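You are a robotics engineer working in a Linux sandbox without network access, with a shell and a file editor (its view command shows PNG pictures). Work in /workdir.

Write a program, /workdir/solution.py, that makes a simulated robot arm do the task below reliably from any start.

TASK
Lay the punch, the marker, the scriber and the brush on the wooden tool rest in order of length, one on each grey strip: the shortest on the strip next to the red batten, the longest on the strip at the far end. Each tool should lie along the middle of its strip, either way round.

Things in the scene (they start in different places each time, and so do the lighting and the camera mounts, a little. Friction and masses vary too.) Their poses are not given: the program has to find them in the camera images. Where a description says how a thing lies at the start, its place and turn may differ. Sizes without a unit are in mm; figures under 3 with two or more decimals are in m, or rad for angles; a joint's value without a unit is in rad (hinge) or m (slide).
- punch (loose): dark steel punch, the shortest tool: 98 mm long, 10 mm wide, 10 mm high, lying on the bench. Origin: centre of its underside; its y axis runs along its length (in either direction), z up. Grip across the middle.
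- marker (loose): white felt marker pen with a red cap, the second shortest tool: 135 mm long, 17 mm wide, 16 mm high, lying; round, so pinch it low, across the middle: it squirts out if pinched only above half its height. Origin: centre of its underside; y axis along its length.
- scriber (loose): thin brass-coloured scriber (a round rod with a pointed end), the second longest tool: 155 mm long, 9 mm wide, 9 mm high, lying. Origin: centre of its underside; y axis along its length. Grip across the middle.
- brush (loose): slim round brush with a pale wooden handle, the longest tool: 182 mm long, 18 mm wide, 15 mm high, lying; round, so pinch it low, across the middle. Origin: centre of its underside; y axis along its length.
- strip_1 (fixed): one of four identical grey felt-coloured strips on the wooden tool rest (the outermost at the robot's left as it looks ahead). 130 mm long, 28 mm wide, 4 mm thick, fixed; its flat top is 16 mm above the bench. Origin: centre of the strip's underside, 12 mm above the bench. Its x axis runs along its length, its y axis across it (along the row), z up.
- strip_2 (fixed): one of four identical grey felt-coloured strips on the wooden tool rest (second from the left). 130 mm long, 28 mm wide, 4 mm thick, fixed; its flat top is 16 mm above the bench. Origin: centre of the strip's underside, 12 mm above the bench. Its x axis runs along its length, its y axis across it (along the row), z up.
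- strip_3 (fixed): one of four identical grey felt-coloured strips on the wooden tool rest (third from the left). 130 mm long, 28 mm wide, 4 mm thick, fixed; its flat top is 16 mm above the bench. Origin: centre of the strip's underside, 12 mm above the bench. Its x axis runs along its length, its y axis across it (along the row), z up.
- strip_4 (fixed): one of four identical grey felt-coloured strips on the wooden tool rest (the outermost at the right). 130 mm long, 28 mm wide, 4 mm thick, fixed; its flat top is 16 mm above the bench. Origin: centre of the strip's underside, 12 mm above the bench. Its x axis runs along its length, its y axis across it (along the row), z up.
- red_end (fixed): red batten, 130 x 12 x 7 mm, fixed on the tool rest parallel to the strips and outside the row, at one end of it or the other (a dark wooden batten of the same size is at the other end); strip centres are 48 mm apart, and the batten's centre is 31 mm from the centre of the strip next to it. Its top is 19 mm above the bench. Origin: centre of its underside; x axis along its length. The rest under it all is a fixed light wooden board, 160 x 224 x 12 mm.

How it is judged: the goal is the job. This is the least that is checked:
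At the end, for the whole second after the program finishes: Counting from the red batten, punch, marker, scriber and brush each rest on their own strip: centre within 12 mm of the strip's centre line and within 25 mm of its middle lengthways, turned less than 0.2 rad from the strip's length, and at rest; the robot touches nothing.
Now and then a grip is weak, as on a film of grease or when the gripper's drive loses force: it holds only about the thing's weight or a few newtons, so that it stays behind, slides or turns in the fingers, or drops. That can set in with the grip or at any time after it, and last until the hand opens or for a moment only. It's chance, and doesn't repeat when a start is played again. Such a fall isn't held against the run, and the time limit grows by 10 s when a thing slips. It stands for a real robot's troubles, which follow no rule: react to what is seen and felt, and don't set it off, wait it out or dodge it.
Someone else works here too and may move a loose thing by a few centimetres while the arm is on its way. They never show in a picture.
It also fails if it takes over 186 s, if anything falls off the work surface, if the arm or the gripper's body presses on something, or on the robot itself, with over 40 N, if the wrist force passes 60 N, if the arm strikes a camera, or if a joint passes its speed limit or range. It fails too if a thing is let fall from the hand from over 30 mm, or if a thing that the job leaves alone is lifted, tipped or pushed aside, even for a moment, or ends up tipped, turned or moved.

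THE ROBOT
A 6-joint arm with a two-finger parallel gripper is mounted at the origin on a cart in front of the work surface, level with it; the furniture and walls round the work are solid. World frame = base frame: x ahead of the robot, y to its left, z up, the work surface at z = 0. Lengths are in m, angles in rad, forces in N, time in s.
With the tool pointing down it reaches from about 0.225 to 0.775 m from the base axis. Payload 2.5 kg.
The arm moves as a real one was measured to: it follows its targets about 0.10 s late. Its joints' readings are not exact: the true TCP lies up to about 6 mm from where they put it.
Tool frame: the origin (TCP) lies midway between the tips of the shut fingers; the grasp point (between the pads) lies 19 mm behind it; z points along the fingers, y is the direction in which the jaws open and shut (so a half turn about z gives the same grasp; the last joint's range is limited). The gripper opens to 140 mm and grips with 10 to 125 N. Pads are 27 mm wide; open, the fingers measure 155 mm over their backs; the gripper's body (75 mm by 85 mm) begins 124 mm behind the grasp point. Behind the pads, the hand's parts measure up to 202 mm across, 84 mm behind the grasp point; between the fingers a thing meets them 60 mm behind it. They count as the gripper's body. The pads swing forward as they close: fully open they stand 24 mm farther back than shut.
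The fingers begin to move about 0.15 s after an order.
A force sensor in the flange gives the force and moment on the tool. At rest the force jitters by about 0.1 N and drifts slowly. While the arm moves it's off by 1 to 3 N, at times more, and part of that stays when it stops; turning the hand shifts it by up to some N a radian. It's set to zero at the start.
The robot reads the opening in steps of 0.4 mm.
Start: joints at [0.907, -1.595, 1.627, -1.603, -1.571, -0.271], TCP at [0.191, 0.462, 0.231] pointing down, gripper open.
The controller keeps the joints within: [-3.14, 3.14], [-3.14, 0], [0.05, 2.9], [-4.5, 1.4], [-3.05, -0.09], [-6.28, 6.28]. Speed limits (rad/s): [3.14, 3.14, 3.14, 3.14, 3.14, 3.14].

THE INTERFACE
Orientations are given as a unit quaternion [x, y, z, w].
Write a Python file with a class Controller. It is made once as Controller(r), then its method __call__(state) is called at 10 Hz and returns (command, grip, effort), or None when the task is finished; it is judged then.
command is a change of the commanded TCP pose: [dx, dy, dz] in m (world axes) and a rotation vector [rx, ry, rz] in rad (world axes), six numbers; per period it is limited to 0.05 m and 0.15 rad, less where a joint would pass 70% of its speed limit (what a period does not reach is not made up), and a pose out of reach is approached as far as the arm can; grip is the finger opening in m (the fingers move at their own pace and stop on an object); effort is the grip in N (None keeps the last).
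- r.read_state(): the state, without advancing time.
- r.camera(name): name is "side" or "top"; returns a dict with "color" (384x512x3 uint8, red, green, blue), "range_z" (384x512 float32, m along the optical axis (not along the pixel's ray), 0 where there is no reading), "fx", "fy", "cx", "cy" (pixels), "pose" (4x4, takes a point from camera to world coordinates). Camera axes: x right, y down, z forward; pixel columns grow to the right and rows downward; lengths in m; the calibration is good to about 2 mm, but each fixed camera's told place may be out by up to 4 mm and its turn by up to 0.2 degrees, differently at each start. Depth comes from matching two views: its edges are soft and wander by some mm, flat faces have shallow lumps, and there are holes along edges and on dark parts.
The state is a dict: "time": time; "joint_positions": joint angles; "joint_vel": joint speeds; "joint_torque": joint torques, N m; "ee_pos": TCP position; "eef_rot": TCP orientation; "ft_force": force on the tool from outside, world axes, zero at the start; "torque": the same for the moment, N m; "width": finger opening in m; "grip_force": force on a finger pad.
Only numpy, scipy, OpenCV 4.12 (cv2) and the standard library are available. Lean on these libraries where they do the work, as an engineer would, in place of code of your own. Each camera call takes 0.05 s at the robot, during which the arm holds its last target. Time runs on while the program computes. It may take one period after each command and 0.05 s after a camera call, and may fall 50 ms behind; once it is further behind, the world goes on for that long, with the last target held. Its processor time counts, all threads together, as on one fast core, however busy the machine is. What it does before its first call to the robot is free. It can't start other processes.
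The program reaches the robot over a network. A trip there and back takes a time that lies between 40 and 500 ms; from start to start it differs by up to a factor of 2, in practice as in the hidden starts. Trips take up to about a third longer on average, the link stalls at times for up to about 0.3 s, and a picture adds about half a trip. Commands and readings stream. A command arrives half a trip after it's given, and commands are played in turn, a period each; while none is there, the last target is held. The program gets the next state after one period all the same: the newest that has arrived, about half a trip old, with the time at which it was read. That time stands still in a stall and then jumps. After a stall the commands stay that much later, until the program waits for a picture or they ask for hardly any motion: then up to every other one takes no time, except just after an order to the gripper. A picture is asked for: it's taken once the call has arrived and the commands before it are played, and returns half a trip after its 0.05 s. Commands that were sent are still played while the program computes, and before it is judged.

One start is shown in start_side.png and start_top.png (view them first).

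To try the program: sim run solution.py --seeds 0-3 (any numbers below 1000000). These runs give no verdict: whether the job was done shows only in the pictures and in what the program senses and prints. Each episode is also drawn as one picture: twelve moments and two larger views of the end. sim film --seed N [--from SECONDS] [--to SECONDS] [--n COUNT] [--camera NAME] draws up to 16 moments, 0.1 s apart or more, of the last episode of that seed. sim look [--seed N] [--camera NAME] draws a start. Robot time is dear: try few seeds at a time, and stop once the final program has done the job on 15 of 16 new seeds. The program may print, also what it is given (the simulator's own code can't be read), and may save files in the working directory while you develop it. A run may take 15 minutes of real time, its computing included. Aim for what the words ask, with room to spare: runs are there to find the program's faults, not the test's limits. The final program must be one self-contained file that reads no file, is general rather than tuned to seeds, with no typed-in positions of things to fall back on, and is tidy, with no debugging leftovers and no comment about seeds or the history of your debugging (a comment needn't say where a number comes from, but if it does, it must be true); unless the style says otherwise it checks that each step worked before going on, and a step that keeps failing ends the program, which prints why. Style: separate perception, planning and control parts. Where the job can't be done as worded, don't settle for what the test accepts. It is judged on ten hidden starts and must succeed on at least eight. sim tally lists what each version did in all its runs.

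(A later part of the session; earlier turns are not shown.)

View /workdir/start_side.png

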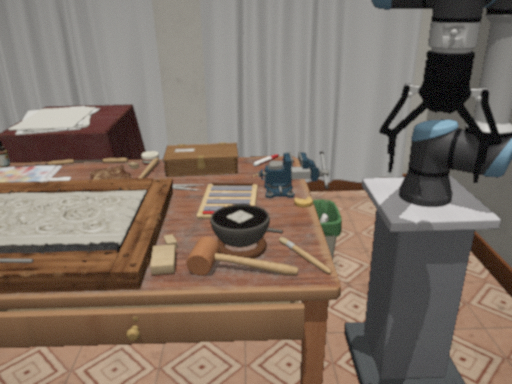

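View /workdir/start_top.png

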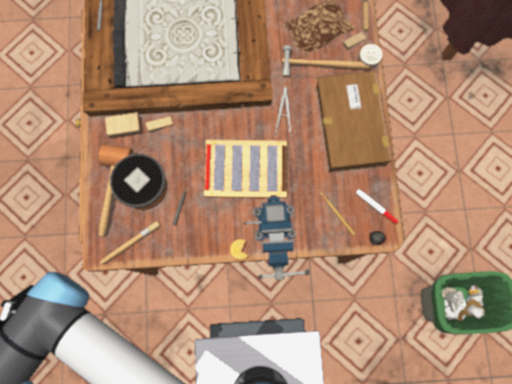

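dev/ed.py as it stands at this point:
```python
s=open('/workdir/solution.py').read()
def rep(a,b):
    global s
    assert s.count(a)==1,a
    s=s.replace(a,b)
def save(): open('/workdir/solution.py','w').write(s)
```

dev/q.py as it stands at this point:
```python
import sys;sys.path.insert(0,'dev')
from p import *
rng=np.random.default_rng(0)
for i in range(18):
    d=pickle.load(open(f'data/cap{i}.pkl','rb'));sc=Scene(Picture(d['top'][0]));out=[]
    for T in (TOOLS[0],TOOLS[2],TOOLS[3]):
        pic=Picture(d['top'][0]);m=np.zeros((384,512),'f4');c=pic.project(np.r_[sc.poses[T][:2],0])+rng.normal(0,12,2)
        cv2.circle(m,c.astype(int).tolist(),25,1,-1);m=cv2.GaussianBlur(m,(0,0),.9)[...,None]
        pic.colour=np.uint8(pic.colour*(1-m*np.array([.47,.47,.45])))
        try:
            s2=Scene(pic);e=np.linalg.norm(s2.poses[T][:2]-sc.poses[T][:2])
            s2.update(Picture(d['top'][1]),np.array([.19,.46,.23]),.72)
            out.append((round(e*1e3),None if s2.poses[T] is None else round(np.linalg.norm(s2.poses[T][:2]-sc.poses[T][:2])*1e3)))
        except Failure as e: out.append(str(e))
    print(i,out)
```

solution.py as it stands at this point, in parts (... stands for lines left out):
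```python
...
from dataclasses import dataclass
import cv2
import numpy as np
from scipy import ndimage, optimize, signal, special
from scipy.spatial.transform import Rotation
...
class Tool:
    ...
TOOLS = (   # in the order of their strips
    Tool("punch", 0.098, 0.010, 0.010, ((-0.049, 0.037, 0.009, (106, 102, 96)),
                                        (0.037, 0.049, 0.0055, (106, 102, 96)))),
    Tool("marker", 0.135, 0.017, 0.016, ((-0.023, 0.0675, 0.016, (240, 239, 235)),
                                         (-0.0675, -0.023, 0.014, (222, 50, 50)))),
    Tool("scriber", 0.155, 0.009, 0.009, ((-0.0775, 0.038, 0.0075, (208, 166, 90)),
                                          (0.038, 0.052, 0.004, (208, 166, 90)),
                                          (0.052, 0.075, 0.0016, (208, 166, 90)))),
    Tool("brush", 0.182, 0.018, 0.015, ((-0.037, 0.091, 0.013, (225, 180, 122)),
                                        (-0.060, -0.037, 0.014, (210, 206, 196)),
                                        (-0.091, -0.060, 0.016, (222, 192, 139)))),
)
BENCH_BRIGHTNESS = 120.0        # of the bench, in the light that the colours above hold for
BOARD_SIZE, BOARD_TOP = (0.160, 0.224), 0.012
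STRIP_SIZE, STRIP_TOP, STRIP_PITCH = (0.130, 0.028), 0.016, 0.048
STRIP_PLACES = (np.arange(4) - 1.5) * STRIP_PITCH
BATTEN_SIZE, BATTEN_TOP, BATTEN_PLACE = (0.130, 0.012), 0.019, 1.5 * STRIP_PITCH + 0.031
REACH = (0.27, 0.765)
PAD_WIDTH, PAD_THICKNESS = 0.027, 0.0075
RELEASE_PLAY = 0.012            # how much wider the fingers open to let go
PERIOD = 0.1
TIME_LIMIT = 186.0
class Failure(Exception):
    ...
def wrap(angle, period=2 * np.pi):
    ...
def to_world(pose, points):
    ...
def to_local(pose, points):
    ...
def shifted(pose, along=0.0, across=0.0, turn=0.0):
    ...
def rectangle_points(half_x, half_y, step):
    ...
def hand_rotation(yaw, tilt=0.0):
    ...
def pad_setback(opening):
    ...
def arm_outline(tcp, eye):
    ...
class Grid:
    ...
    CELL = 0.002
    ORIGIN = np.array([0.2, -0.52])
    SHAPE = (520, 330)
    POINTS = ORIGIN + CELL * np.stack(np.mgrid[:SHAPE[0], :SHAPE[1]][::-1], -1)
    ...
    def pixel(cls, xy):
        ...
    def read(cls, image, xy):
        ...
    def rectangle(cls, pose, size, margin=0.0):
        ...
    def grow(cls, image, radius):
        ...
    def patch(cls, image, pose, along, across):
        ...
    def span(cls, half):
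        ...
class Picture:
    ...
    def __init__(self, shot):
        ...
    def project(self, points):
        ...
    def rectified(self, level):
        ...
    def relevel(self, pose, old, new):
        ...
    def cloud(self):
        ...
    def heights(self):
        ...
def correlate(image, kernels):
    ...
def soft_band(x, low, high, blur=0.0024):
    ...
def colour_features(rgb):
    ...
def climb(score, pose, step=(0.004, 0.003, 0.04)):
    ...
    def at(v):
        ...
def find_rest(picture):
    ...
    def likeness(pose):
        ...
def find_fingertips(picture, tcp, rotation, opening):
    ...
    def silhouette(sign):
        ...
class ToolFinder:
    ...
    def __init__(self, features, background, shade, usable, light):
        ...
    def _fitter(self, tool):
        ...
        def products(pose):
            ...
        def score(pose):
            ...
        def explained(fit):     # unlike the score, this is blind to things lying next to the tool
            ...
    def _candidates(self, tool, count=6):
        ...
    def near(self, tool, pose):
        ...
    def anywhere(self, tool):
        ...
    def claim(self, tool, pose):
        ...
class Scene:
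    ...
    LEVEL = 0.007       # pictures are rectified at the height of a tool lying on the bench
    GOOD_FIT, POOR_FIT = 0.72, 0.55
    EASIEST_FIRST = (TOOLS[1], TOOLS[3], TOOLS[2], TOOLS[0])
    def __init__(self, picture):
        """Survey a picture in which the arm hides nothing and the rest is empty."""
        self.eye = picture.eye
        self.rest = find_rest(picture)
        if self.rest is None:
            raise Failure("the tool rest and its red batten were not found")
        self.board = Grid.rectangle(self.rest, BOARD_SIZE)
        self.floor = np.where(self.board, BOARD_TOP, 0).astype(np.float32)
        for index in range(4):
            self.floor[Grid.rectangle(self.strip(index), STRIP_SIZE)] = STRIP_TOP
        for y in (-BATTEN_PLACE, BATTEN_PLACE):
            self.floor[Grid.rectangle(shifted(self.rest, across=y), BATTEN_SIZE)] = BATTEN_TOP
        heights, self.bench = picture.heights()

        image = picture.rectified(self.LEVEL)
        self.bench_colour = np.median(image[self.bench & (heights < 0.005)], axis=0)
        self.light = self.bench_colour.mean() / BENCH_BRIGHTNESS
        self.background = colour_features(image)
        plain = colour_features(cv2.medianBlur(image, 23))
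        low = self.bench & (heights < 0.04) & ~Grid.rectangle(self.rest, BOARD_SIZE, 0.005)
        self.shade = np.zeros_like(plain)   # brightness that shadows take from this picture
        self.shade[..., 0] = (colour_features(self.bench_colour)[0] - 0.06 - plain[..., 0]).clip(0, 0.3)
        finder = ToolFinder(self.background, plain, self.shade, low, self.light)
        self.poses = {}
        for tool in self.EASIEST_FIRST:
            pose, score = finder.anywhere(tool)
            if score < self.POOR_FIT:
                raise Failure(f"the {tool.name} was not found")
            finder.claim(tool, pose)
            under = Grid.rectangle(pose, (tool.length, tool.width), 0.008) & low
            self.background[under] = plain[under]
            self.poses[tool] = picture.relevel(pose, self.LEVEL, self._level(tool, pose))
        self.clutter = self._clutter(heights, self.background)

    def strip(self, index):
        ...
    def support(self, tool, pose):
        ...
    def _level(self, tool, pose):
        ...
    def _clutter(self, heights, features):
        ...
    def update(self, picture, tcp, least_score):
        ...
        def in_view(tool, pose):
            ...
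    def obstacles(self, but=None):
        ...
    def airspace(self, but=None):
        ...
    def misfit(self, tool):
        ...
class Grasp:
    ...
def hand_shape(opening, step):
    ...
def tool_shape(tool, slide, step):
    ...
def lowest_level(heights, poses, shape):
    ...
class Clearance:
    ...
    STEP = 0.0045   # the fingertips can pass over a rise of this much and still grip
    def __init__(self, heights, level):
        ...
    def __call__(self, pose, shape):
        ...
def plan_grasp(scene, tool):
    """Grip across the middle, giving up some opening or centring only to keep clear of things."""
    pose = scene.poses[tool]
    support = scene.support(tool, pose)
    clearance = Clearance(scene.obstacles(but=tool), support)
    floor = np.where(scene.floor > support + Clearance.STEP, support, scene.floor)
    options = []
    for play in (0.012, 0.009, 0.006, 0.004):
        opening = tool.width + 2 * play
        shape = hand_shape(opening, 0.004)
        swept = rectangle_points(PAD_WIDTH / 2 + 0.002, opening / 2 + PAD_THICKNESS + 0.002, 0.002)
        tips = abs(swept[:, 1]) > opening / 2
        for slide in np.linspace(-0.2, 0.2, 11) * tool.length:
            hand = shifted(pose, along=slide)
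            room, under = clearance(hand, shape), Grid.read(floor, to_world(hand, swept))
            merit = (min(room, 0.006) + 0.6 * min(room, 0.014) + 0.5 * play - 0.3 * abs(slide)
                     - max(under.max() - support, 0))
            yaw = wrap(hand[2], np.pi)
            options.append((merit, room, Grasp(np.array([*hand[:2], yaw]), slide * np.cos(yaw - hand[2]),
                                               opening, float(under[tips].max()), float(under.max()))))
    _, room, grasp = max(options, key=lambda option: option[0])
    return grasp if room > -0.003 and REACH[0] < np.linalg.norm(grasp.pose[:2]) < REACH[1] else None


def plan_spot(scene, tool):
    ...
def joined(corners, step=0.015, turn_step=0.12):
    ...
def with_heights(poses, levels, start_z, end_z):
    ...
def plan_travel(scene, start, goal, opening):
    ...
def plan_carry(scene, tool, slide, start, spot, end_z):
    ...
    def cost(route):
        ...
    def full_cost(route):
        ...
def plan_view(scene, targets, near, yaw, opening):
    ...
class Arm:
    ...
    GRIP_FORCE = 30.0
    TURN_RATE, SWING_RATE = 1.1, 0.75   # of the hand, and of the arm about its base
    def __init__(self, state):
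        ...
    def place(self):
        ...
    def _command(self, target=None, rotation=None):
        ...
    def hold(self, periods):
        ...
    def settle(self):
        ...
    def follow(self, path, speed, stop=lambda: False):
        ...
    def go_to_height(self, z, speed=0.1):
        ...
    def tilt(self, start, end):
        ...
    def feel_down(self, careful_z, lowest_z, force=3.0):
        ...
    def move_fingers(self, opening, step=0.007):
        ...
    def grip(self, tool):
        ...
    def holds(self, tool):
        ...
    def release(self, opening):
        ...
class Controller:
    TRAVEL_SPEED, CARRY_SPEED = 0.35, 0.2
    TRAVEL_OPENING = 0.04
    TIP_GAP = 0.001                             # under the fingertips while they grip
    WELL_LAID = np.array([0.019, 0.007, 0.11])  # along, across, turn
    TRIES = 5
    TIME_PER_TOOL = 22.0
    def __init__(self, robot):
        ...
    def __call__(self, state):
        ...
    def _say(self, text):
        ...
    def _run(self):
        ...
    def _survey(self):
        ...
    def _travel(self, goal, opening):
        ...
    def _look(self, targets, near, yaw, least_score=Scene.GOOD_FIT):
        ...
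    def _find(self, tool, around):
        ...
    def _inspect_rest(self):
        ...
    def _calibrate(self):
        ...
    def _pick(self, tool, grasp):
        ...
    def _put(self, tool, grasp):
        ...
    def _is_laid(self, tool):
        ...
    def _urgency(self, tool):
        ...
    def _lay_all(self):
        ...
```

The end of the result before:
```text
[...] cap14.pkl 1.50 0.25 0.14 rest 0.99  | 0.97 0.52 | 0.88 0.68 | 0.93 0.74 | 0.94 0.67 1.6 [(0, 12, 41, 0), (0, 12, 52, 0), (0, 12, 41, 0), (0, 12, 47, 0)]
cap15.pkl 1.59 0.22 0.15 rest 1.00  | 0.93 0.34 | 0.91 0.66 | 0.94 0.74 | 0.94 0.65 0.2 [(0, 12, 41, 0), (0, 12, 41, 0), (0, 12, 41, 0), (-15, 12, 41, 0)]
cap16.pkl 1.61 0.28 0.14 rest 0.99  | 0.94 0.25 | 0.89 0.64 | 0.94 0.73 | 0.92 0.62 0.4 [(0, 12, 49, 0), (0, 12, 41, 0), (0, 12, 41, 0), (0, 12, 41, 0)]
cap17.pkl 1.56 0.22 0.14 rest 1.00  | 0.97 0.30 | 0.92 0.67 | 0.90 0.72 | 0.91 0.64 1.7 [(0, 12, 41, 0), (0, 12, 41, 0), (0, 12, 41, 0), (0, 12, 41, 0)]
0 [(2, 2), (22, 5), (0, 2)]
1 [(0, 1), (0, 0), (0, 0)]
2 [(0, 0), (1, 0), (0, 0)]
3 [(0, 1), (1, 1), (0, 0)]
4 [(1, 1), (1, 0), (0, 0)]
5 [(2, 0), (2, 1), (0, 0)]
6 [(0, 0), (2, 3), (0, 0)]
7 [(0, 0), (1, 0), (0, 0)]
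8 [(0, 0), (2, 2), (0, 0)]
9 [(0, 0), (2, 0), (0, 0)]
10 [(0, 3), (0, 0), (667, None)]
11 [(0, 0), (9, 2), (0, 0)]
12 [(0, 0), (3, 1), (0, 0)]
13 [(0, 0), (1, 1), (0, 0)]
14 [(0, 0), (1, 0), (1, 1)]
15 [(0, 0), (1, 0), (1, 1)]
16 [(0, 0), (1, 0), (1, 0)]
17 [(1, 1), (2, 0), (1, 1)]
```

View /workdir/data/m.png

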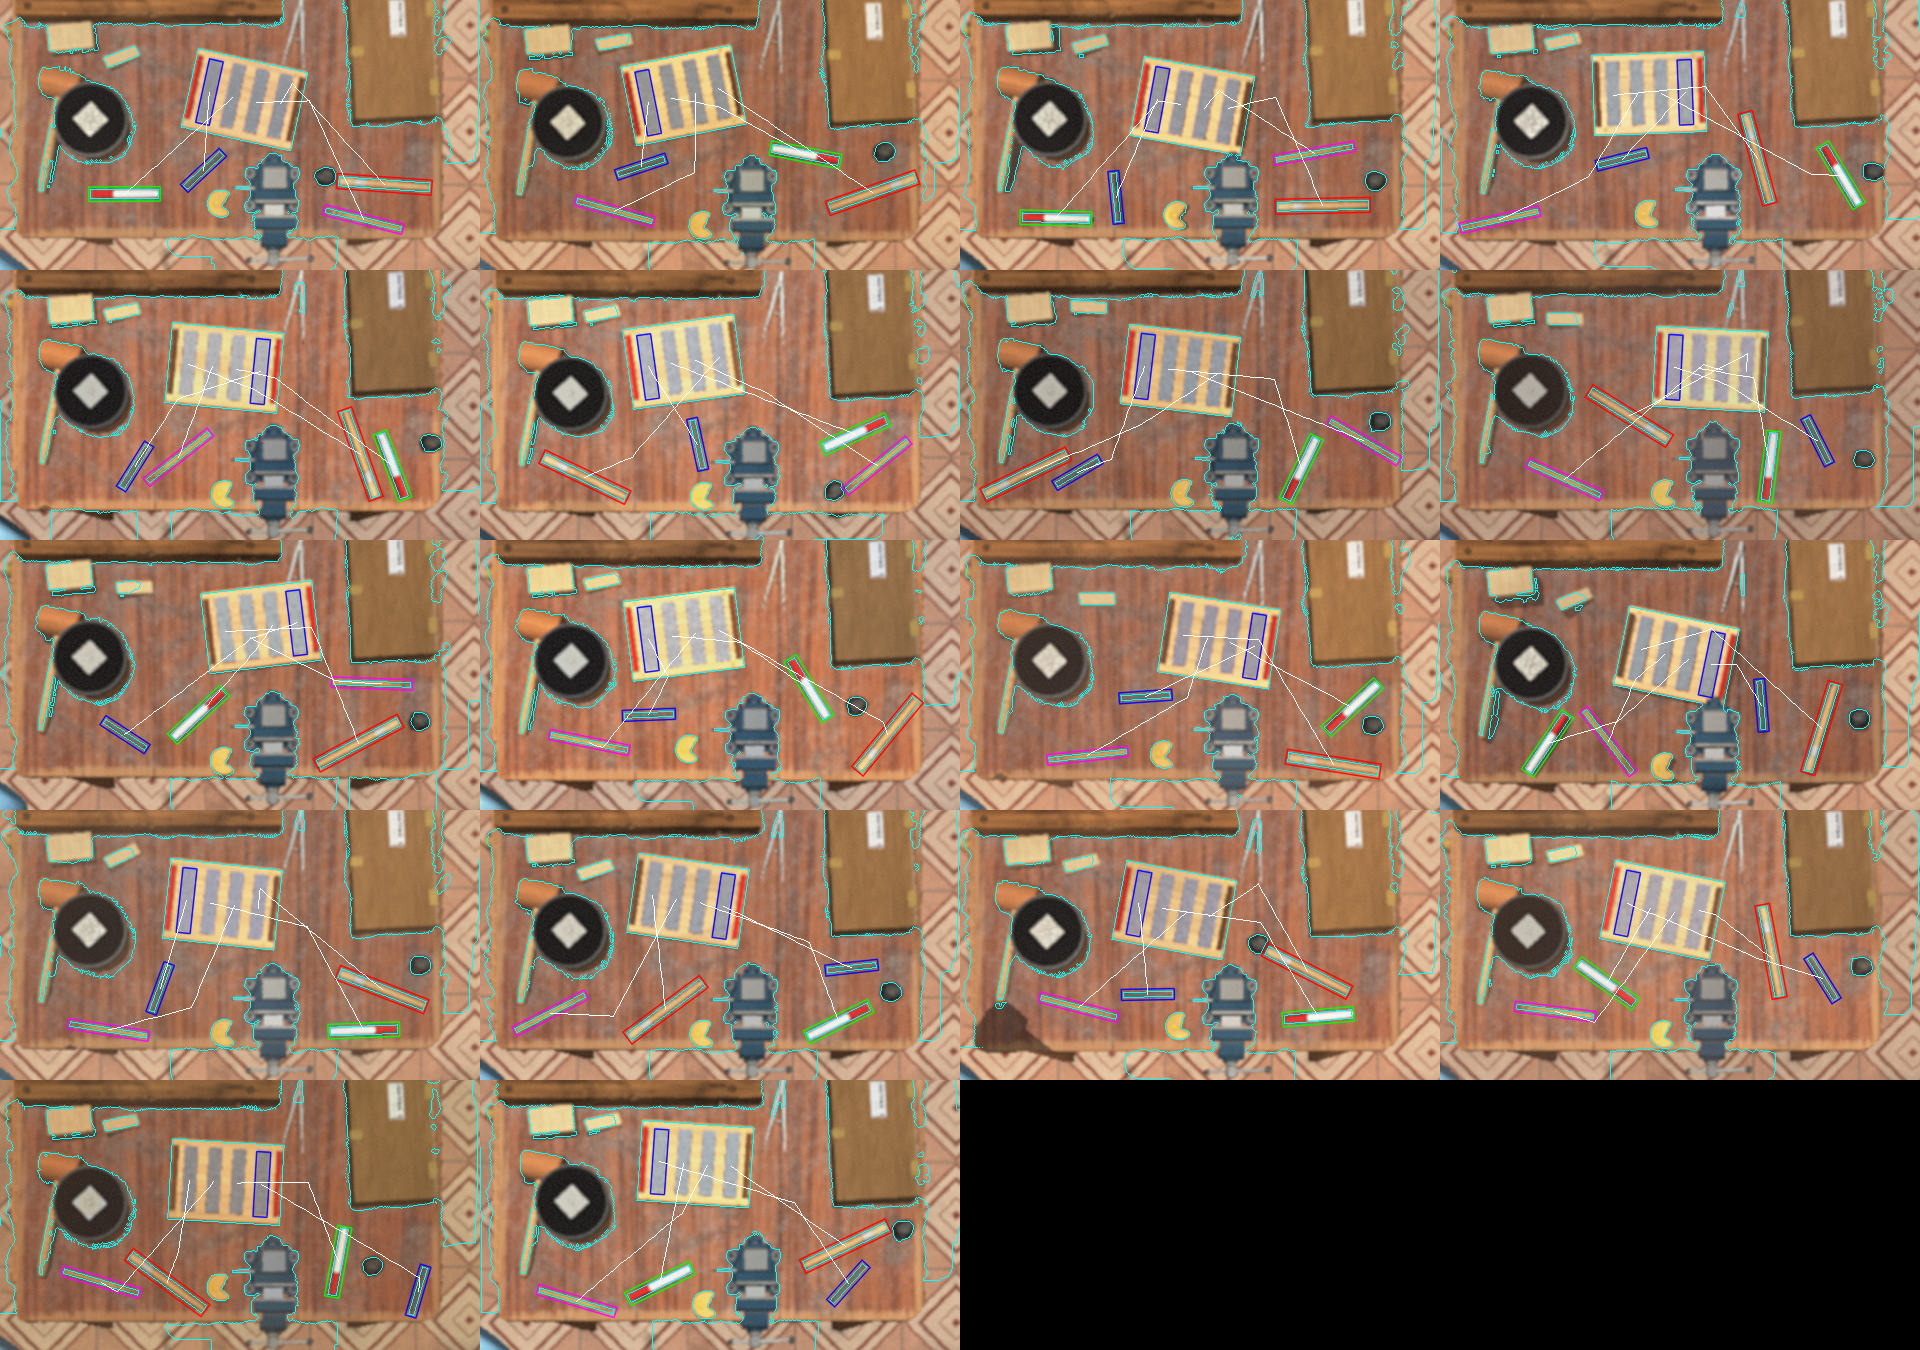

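```bash
cd /workdir; python3 - <<'E'
import sys;sys.path.insert(0,'dev')
from ed import rep,save
rep('''            merit = (min(room, 0.006) + 0.6 * min(room, 0.014) + 0.5 * play - 0.3 * abs(slide)
                     - max(under.max() - support, 0))''','''            merit = (2 * min(room, 0.004) + 0.7 * min(room, 0.012) + 1.5 * min(play, 0.006) + 0.5 * play
                     - 0.4 * abs(slide) - max(under.max() - support, 0))''')
rep("low = self.bench & (heights < 0.04)","low = self.bench & (heights < 0.026)")
save()
E
OMP_NUM_THREADS=1 python3 dev/p.py | cut -c1-10,35-; OMP_NUM_THREADS=1 python3 dev/q.py | grep -E "None|not|[0-9]{2}, "
cat > dev/inj.py <<'E'

_put0=_C._put;_n=[0];_ps=plan_spot;_pc=plan_carry
def _put(self,tool,grasp):
    _n[0]+=1;n=_n[0]
    global plan_carry
    if n==1:   # misplace
        plan_carry=lambda sc,t,sl,st,spot,z:_pc(sc,t,sl,st,shifted(spot,.005,.011,.15),z)
        print('   INJECT misplace',tool.name)
    g=_put0(self,tool,grasp);done=False
    for c in g:
        loc=to_local(self.scene.rest,self.arm.place[:2]);d=max(abs(loc[0])-.08,abs(loc[1])-.112)
        if not done and ((n==3 and d<.015) or (n==5 and d<-.02)):
            done=True;print('   INJECT drop',tool.name,loc*1e3)
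            for _ in range(2):
                yield c[0],.03,c[2]
                c=next(g)
        yield c
    plan_carry=_pc
_C._put=_put
E
cat solution.py dev/tail.py dev/inj.py > dev/dbg_inj.py; sim run dev/dbg_inj.py --seeds 6-8
```

```text
cap0.pkl 1 | 0.97 0.49 | 0.91 0.69 | 0.88 0.73 | 0.92 0.61 2.0 [(0, 12, 41, 0), (0, 12, 41, 0), (0, 12, 50, 0), (0, 12, 63, -9)]
cap1.pkl 1 | 0.95 0.25 | 0.91 0.67 | 0.91 0.75 | 0.92 0.66 0.8 [(0, 12, 41, 0), (0, 12, 41, 0), (0, 12, 41, 0), (0, 12, 41, 0)]
cap2.pkl 1 | 0.94 0.23 | 0.91 0.69 | 0.93 0.72 | 0.84 0.65 0.2 [(0, 12, 41, 0), (0, 12, 61, 0), (0, 6, 41, 0), (0, 12, 82, -9)]
cap3.pkl 1 | 0.97 0.52 | 0.91 0.69 | 0.91 0.71 | 0.90 0.65 1.0 [(0, 12, 41, 0), (0, 12, 41, 0), (0, 12, 49, 0), (0, 6, 41, 0)]
cap4.pkl 1 | 0.96 0.27 | 0.86 0.65 | 0.92 0.76 | 0.90 0.61 0.3 [(0, 9, 41, 0), (0, 12, 41, 0), (0, 12, 41, 0), (0, 12, 41, 0)]
cap5.pkl 1 | 0.96 0.24 | 0.89 0.68 | 0.92 0.73 | 0.94 0.65 1.9 [(0, 12, 41, 0), (0, 12, 41, 0), (0, 12, 47, 0), (0, 12, 41, 0)]
cap6.pkl 1 | 0.96 0.40 | 0.90 0.69 | 0.93 0.72 | 0.93 0.64 0.8 [(0, 9, 41, 0), (0, 12, 41, 0), (0, 9, 51, 0), (0, 12, 62, 0)]
cap7.pkl 1 | 0.95 0.23 | 0.89 0.67 | 0.93 0.72 | 0.94 0.53 0.9 [(0, 12, 41, 0), (0, 12, 41, 0), (0, 12, 41, 0), (0, 12, 41, 0)]
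cap8.pkl 1 | 0.96 0.28 | 0.91 0.65 | 0.92 0.70 | 0.92 0.56 0.3 [(0, 12, 41, 0), (0, 12, 41, 0), (-19, 4, 41, 0), (0, 12, 52, 0)]
cap9.pkl 1 | 0.96 0.29 | 0.90 0.59 | 0.91 0.76 | 0.92 0.69 1.9 [(0, 12, 41, 0), (0, 12, 41, 0), (0, 12, 41, 0), (0, 12, 49, 0)]
cap10.pkl   | 0.96 0.25 | 0.87 0.70 | 0.94 0.74 | 0.85 0.62 0.3 [(0, 12, 41, 0), (0, 6, 41, 0), (0, 12, 41, 0), (0, 12, 41, 0)]
cap11.pkl   | 0.93 0.26 | 0.89 0.76 | 0.93 0.73 | 0.94 0.63 0.6 [(0, 12, 41, 0), (0, 12, 41, 0), (0, 12, 41, 0), (0, 12, 49, 0)]
cap12.pkl   | 0.93 0.22 | 0.91 0.68 | 0.89 0.73 | 0.92 0.58 0.7 [(0, 12, 41, 0), (0, 12, 41, 0), (0, 12, 41, 0), (0, 12, 41, 0)]
cap13.pkl   | 0.95 0.27 | 0.91 0.68 | 0.93 0.73 | 0.94 0.66 0.6 [(0, 12, 41, 0), (0, 12, 41, 0), (0, 12, 41, 0), (0, 12, 41, 0)]
cap14.pkl   | 0.97 0.52 | 0.88 0.64 | 0.93 0.74 | 0.94 0.68 1.6 [(0, 12, 41, 0), (0, 12, 52, 0), (0, 12, 41, 0), (0, 12, 47, 0)]
cap15.pkl   | 0.93 0.34 | 0.91 0.68 | 0.94 0.76 | 0.94 0.66 0.2 [(0, 12, 41, 0), (0, 12, 41, 0), (0, 12, 41, 0), (-7, 12, 41, 0)]
cap16.pkl   | 0.94 0.25 | 0.89 0.60 | 0.94 0.76 | 0.92 0.62 0.4 [(0, 12, 49, 0), (0, 12, 41, 0), (0, 12, 41, 0), (0, 12, 41, 0)]
cap17.pkl   | 0.97 0.30 | 0.92 0.66 | 0.90 0.73 | 0.91 0.64 1.7 [(0, 12, 41, 0), (0, 12, 41, 0), (0, 12, 41, 0), (0, 12, 41, 0)]
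0 [(2, 2), (22, 5), (0, 2)]
10 [(0, 3), (0, 0), (668, None)]
seed 6: ran (103.34 s, 2.99 s of it while the program computed)
  peaks (forces smoothed over 0.04 s; joint_speed as a share of its limit): {'wrist_N': 26.11, 'joint_speed': 0.43}
  printed:
          tips [ 4.4 -3.1]
          touch 11.1 (low 6.0) at [605.6 -60.8] 7.1-10.3 w 40.4 gf 7
          look [402.  150.7  60. ] punch(0.95); marker(0.94); brush(0.91)
          touch -0.7 (low -8.2) at [526.9 100.4] 13.6-18.9 w 42.0 gf 4
       INJECT misplace brush
          touch 18.9 (low 13.0) at [ 611.1 -144.2] 22.7-25.8 w 12.1 gf 37
      27.3 s  set down the brush
          look [ 552.5 -326.   112. ] punch(0.91); marker(0.95); scriber(0.92); brush(0.96) fit 5.6,12.6,0.111
          touch -0.2 (low -7.6) at [ 478.2 -275.6] 30.2-34.3 w 34.0 gf 4
          touch 17.3 (low 13.0) at [624.4  10.3] 38.3-41.4 w 7.9 gf 31
      42.9 s  set down the punch
          look [ 610.4 -245.7  112.3] punch(0.97) fit -1.5,0.4,-0.014; marker(0.87); scriber(0.92); brush(0.96) fit 5.5,12.7,0.110
          touch 17.7 (low 10.8) at [ 610.6 -145.8] 45.8-51.2 w 42.0 gf 4
      53.0 s  no firm grip on the brush
          look [ 610.6 -245.8  112.3] punch(0.97) fit -1.2,0.4,-0.015; marker(0.87); scriber(0.92); brush(0.95) fit 5.8,14.0,0.082
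          touch 17.6 (low 10.8) at [ 610.1 -147.1] 56.8-61.6 w 42.0 gf 3
       INJECT drop brush [ 5.8 86. ]
      63.5 s  the brush slipped out of the fingers
          look [ 610.5 -321.1  112.3] punch(0.97) fit -1.4,0.4,-0.014; marker(0.94); scriber(0.92); brush(0.83) fit 3.8,19.4,-0.000
      64.8 s  no room to grip the brush
          look [ 425.9 -305.    60. ] punch(0.97) fit -1.2,0.4,-0.012; marker(0.94); scriber(0.92); brush(0.83) fit 3.8,19.3,-0.002
          touch -0.5 (low -8.1) at [ 425.9 -179.9] 68.3-73.3 w 41.2 gf 9
          touch 17.3 (low 13.0) at [621.8 -37.6] 76.9-80.0 w 13.6 gf 30
      81.4 s  set down the marker
          look [275.4 254.7  60. ] punch(0.97) fit -1.5,0.4,-0.013; marker(0.94) fit -0.7,-0.0,0.022; scriber(0.92); brush(0.82) fit 3.7,19.4,-0.000
          touch 0.0 (low -7.5) at [400.4 229.8] 84.9-88.3 w 32.9 gf 7
       INJECT drop scriber [ 32.6 -78.9]
      92.2 s  the scriber slipped out of the fingers
          look [ 592.6 -208.3  108.6] punch(0.97) fit -1.7,0.6,-0.015; marker(0.92) fit -0.7,0.3,0.022; scriber(0.79) mv -1
      93.2 s  no room to grip the scriber
          look [ 611.9 -252.6  112.3] punch(0.97) fit -1.8,0.5,-0.016; marker(0.92) fit -0.7,0.3,0.022; scriber(0.79); brush(0.82) fit 3.8,19.3,-0.002
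      97.4 s  no room to grip the brush
          look [ 647.7 -141.5   62. ] punch(0.97) fit -1.8,0.5,-0.013; marker(0.91) fit -0.7,0.3,0.022; scriber(0.78)
      98.9 s  no room to grip the scriber
          look [ 646.8 -141.5   62. ] punch(0.97) fit -1.8,0.5,-0.014; marker(0.91) fit -0.7,0.3,0.022; scriber(0.78)
      99.9 s  no room to grip the scriber
          look [ 646.8 -141.5   62. ] punch(0.96) fit -1.8,0.5,-0.014; marker(0.91) fit -0.7,0.3,0.022; scriber(0.78)
     100.7 s  no room to grip the scriber
     101.9 s  gave up: out of tries with these not seen well laid: scriber, brush
    id dc2d7c offset [-3.3  3.  -3.9]
seed 7: ran (121.75 s, 4.5 s of it while the program computed)
  peaks (forces smoothed over 0.04 s; joint_speed as a share of its limit): {'wrist_N': 23.9, 'joint_speed': 0.5}
  printed:
          tips [ 4.  -1.3]
          touch 11.1 (low 6.0) at [602.8  40. ] 7.4-11.2 w 40.4 gf 7
          look [289.3 319.3  60. ] punch(0.94); marker(0.96); scriber(0.93)
          touch 0.3 (low -7.3) at [414.5 243.8] 14.7-19.0 w 28.0 gf 3
       INJECT misplace punch
          touch 17.3 (low 13.0) at [619.9  99.4] 22.4-25.9 w 7.9 gf 30
      27.4 s  set down the punch
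          look [260.1 322.1  60. ] punch(0.91) fit 4.0,10.0,0.117; marker(0.96); scriber(0.93); brush(0.91)
          touch -0.7 (low -8.2) at [410.  347.2] 30.9-36.7 w 42.0 gf 4
          touch 18.3 (low 13.0) at [609.2 -33.3] 41.2-44.7 w 11.7 gf 36
      46.2 s  set down the brush
          look [546.  -24.7  66. ] punch(0.91) fit 4.0,10.0,0.117
          touch 15.4 (low 8.4) at [621.  100.3] 48.5-53.2 w 34.0 gf 4
       INJECT drop punch [  4. -62.]
      55.3 s  the punch slipped out of the fingers
          look [ 621.  -124.4   60. ] punch(0.88) fit 4.3,9.2,0.072
          touch 15.4 (low 8.4) at [620.8 101.1] 58.4-63.2 w 34.0 gf 4
          touch 17.1 (low 13.0) at [626.1 109.7] 65.4-69.0 w 7.9 gf 31
      70.5 s  set down the punch
          look [ 421.2 -303.5   60. ] punch(0.97) fit 0.5,-0.4,-0.014; marker(0.93); brush(0.98) fit -4.9,1.2,-0.018
          touch -0.5 (low -8.1) at [ 421.3 -203.6] 74.2-80.0 w 40.8 gf 5
       INJECT drop marker [-2.5 74.5]
      83.9 s  the marker slipped out of the fingers
          look [ 612.1 -230.2  110.6] punch(0.97) fit 0.5,-0.4,-0.012; marker(0.73) mv -1; brush(0.95) fit -4.8,1.8,-0.012
      85.4 s  no room to grip the marker
          look [ 527.  -379.3  111.1] punch(0.97) fit 0.6,-0.4,-0.013; marker(0.72); scriber(0.91); brush(0.96) fit -4.8,1.7,-0.010
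      87.9 s  no room to lay the scriber
          look [ 676.3 -144.9   60. ] punch(0.97) fit 0.5,-0.4,-0.013; marker(0.72); brush(0.94) fit -4.6,1.7,-0.013
      90.2 s  no room to grip the marker
          look [ 526.5 -379.9  111.1] punch(0.97) fit 0.5,-0.4,-0.014; marker(0.72); scriber(0.91); brush(0.96) fit -4.7,1.7,-0.009
          touch 0.3 (low -7.0) at [ 491.9 -303.4] 94.2-98.4 w 21.2 gf 2
          touch 17.1 (low 13.0) at [645.7  10.7] 102.9-107.0 w 6.8 gf 31
     108.5 s  set down the scriber
          look [ 676.4 -145.    60. ] punch(0.97) fit 0.6,-0.4,-0.013; marker LOST(0.70); scriber(0.98) fit -7.6,-0.7,-0.018; brush(0.93) fit -4.7,1.9,-0.017
          look [ 651.4 -220.   110.4] punch(0.97) fit 0.5,-0.5,-0.012; marker LOST(0.70); scriber(0.98) fit -7.8,-0.7,-0.018; brush(0.95) fit -4.7,1.9,-0.015
          look [ 551.4 -420.   111.1] punch(0.97) fit 0.8,-0.4,-0.013; marker(0.70) mv -1; scriber(0.98) fit -7.6,-0.7,-0.018; brush(0.95) fit -4.7,1.9,-0.016
     113.0 s  no room to grip the marker
          look [ 675.2 -146.4   60. ] punch(0.97) fit 0.4,-0.4,-0.013; marker LOST(0.70); scriber(0.98) fit -7.6,-0.7,-0.018; brush(0.94) fit -4.7,1.9,-0.016
          look [ 650.2 -221.4  110.4] punch(0.97) fit 0.7,-0.5,-0.014; marker LOST(0.71); scriber(0.98) fit -7.6,-0.7,-0.018; brush(0.95) fit -4.7,1.9,-0.016
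          look [ 550.2 -421.4  111.1] punch(0.97) fit 0.5,-0.4,-0.014; marker(0.70) mv -1; scriber(0.98) fit -7.6,-0.7,-0.018; brush(0.94) fit -4.7,1.9,-0.016
     119.0 s  no room to grip the marker
     120.2 s  gave up: out of tries with these not seen well laid: marker
    id 90daaa offset [-3.   1.4 -3.9]
seed 8: ran (155.87 s, 2.89 s of it while the program computed)
  peaks (forces smoothed over 0.04 s; joint_speed as a share of its limit): {'wrist_N': 22.37, 'joint_speed': 0.45}; upsets: ['punch was moved 16 mm at 3.1 s']
  printed:
          tips [ 3.5 -3.3]
          touch 11.1 (low 6.0) at [614.9  69.3] 7.4-10.6 w 40.4 gf 6
          look [369.3 243.1  60. ] punch(0.94) mv 14; marker(0.97); brush(0.91)
          touch -0.1 (low -7.6) at [478.6 153.5] 14.3-18.1 w 34.0 gf 8
      19.7 s  no firm grip on the punch
          look [378.6 253.5  60. ] punch(0.95); marker(0.97); brush(0.91)
          touch -0.1 (low -7.6) at [479.5 154.8] 23.3-27.2 w 34.0 gf 5
      28.9 s  no firm grip on the punch
          look [379.5 254.8  60. ] punch(0.95); marker(0.97); brush(0.91)
          touch -0.1 (low -7.6) at [480.5 153.3] 32.4-36.3 w 34.0 gf 6
       INJECT misplace punch
          touch 17.3 (low 13.0) at [617.2 131.1] 39.6-42.5 w 7.9 gf 31
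      43.9 s  set down the punch
          look [289.1 260.4  60. ] punch(0.87) fit 4.3,9.6,0.106; marker(0.97); scriber(0.92); brush(0.91)
          touch 0.0 (low -7.5) at [414.1 260.4] 49.7-53.5 w 32.9 gf 4
          touch 17.3 (low 13.0) at [632.8  47.4] 57.6-60.6 w 6.8 gf 30
      61.9 s  set down the scriber
          look [667.7   7.5  60. ] punch(0.83) fit 5.1,9.9,0.105; brush(0.91)
          touch 15.4 (low 8.4) at [617.  132.2] 66.6-70.5 w 34.0 gf 4
       INJECT drop punch [  5.1 -62.1]
      72.4 s  the punch slipped out of the fingers
          look [617.7 -91.1  60. ] punch(0.81) fit 4.3,8.7,0.052; scriber(0.97) fit 1.4,-0.5,-0.018
          touch 15.4 (low 8.4) at [617.6 133.4] 75.5-79.4 w 34.0 gf 3
          touch 25.8 (low 13.0) at [620.8 142.6] 81.5-82.8 w 0.0 gf 7
      82.8 s  the punch slipped out of the fingers
          look [ 521.7 -303.5   60. ] punch(0.95) fit -0.2,-0.1,-0.015; marker(0.96); scriber(0.99) fit 0.9,-0.4,-0.019
          touch -0.6 (low -8.1) at [ 521.7 -178.5] 87.2-92.7 w 40.8 gf 4
       INJECT drop marker [25.1 90.2]
      95.9 s  the marker slipped out of the fingers
          look [ 617.4 -207.9  107.7] punch(0.95) fit -0.2,-0.1,-0.015; marker LOST(0.64); scriber(0.96) fit 1.1,-0.9,-0.009
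          look [ 567.4 -407.9  111.5] punch(0.95) fit 0.0,-0.2,-0.016; marker(0.65) mv -1; scriber(0.96) fit 1.2,-0.9,-0.009; brush(0.88)
          touch 15.0 (low 8.3) at [604.6   2.5] 101.6-106.8 w 35.2 gf 4
          touch 16.9 (low 13.0) at [621.4  94.3] 109.6-113.3 w 13.6 gf 31
     114.8 s  set down the marker
          look [ 354.6 -385.8   60. ] punch(0.95) fit -0.1,-0.1,-0.016; marker(0.81) mv 59; scriber(0.99) fit 1.1,-0.4,-0.019; brush(0.90)
          touch -0.8 (low -8.2) at [ 429.9 -336.2] 118.7-124.1 w 42.0 gf 3
          touch 17.1 (low 13.0) at [638.8  -0.3] 128.7-131.9 w 12.1 gf 30
     133.4 s  set down the brush
          look [642.9 -33.7  66. ] punch(0.95) fit 0.0,-0.2,-0.017; marker(0.78)
          touch 11.2 (low 7.9) at [567.9  91.3] 138.2-145.2 w 40.8 gf 4
          touch 16.7 (low 13.0) at [626.8  95. ] 147.7-151.3 w 13.2 gf 31
     152.7 s  set down the marker
          look [ 626.8 -130.    60. ] punch(0.95) fit -0.0,-0.1,-0.017; marker(0.88) fit 2.4,-0.4,0.011; scriber(0.98) fit 0.7,-0.4,-0.019; brush(0.95) fit -1.6,0.4,-0.026
     154.0 s  done: all four tools lie on their strips
    id c5bd47 offset [-2.4  3.5 -3.9]
seed 6 drawn, picture: /workdir/pics/film_28_6.png
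seed 7 drawn, picture: /workdir/pics/film_28_7.png
seed 8 drawn, picture: /workdir/pics/film_28_8.png
3 run
```

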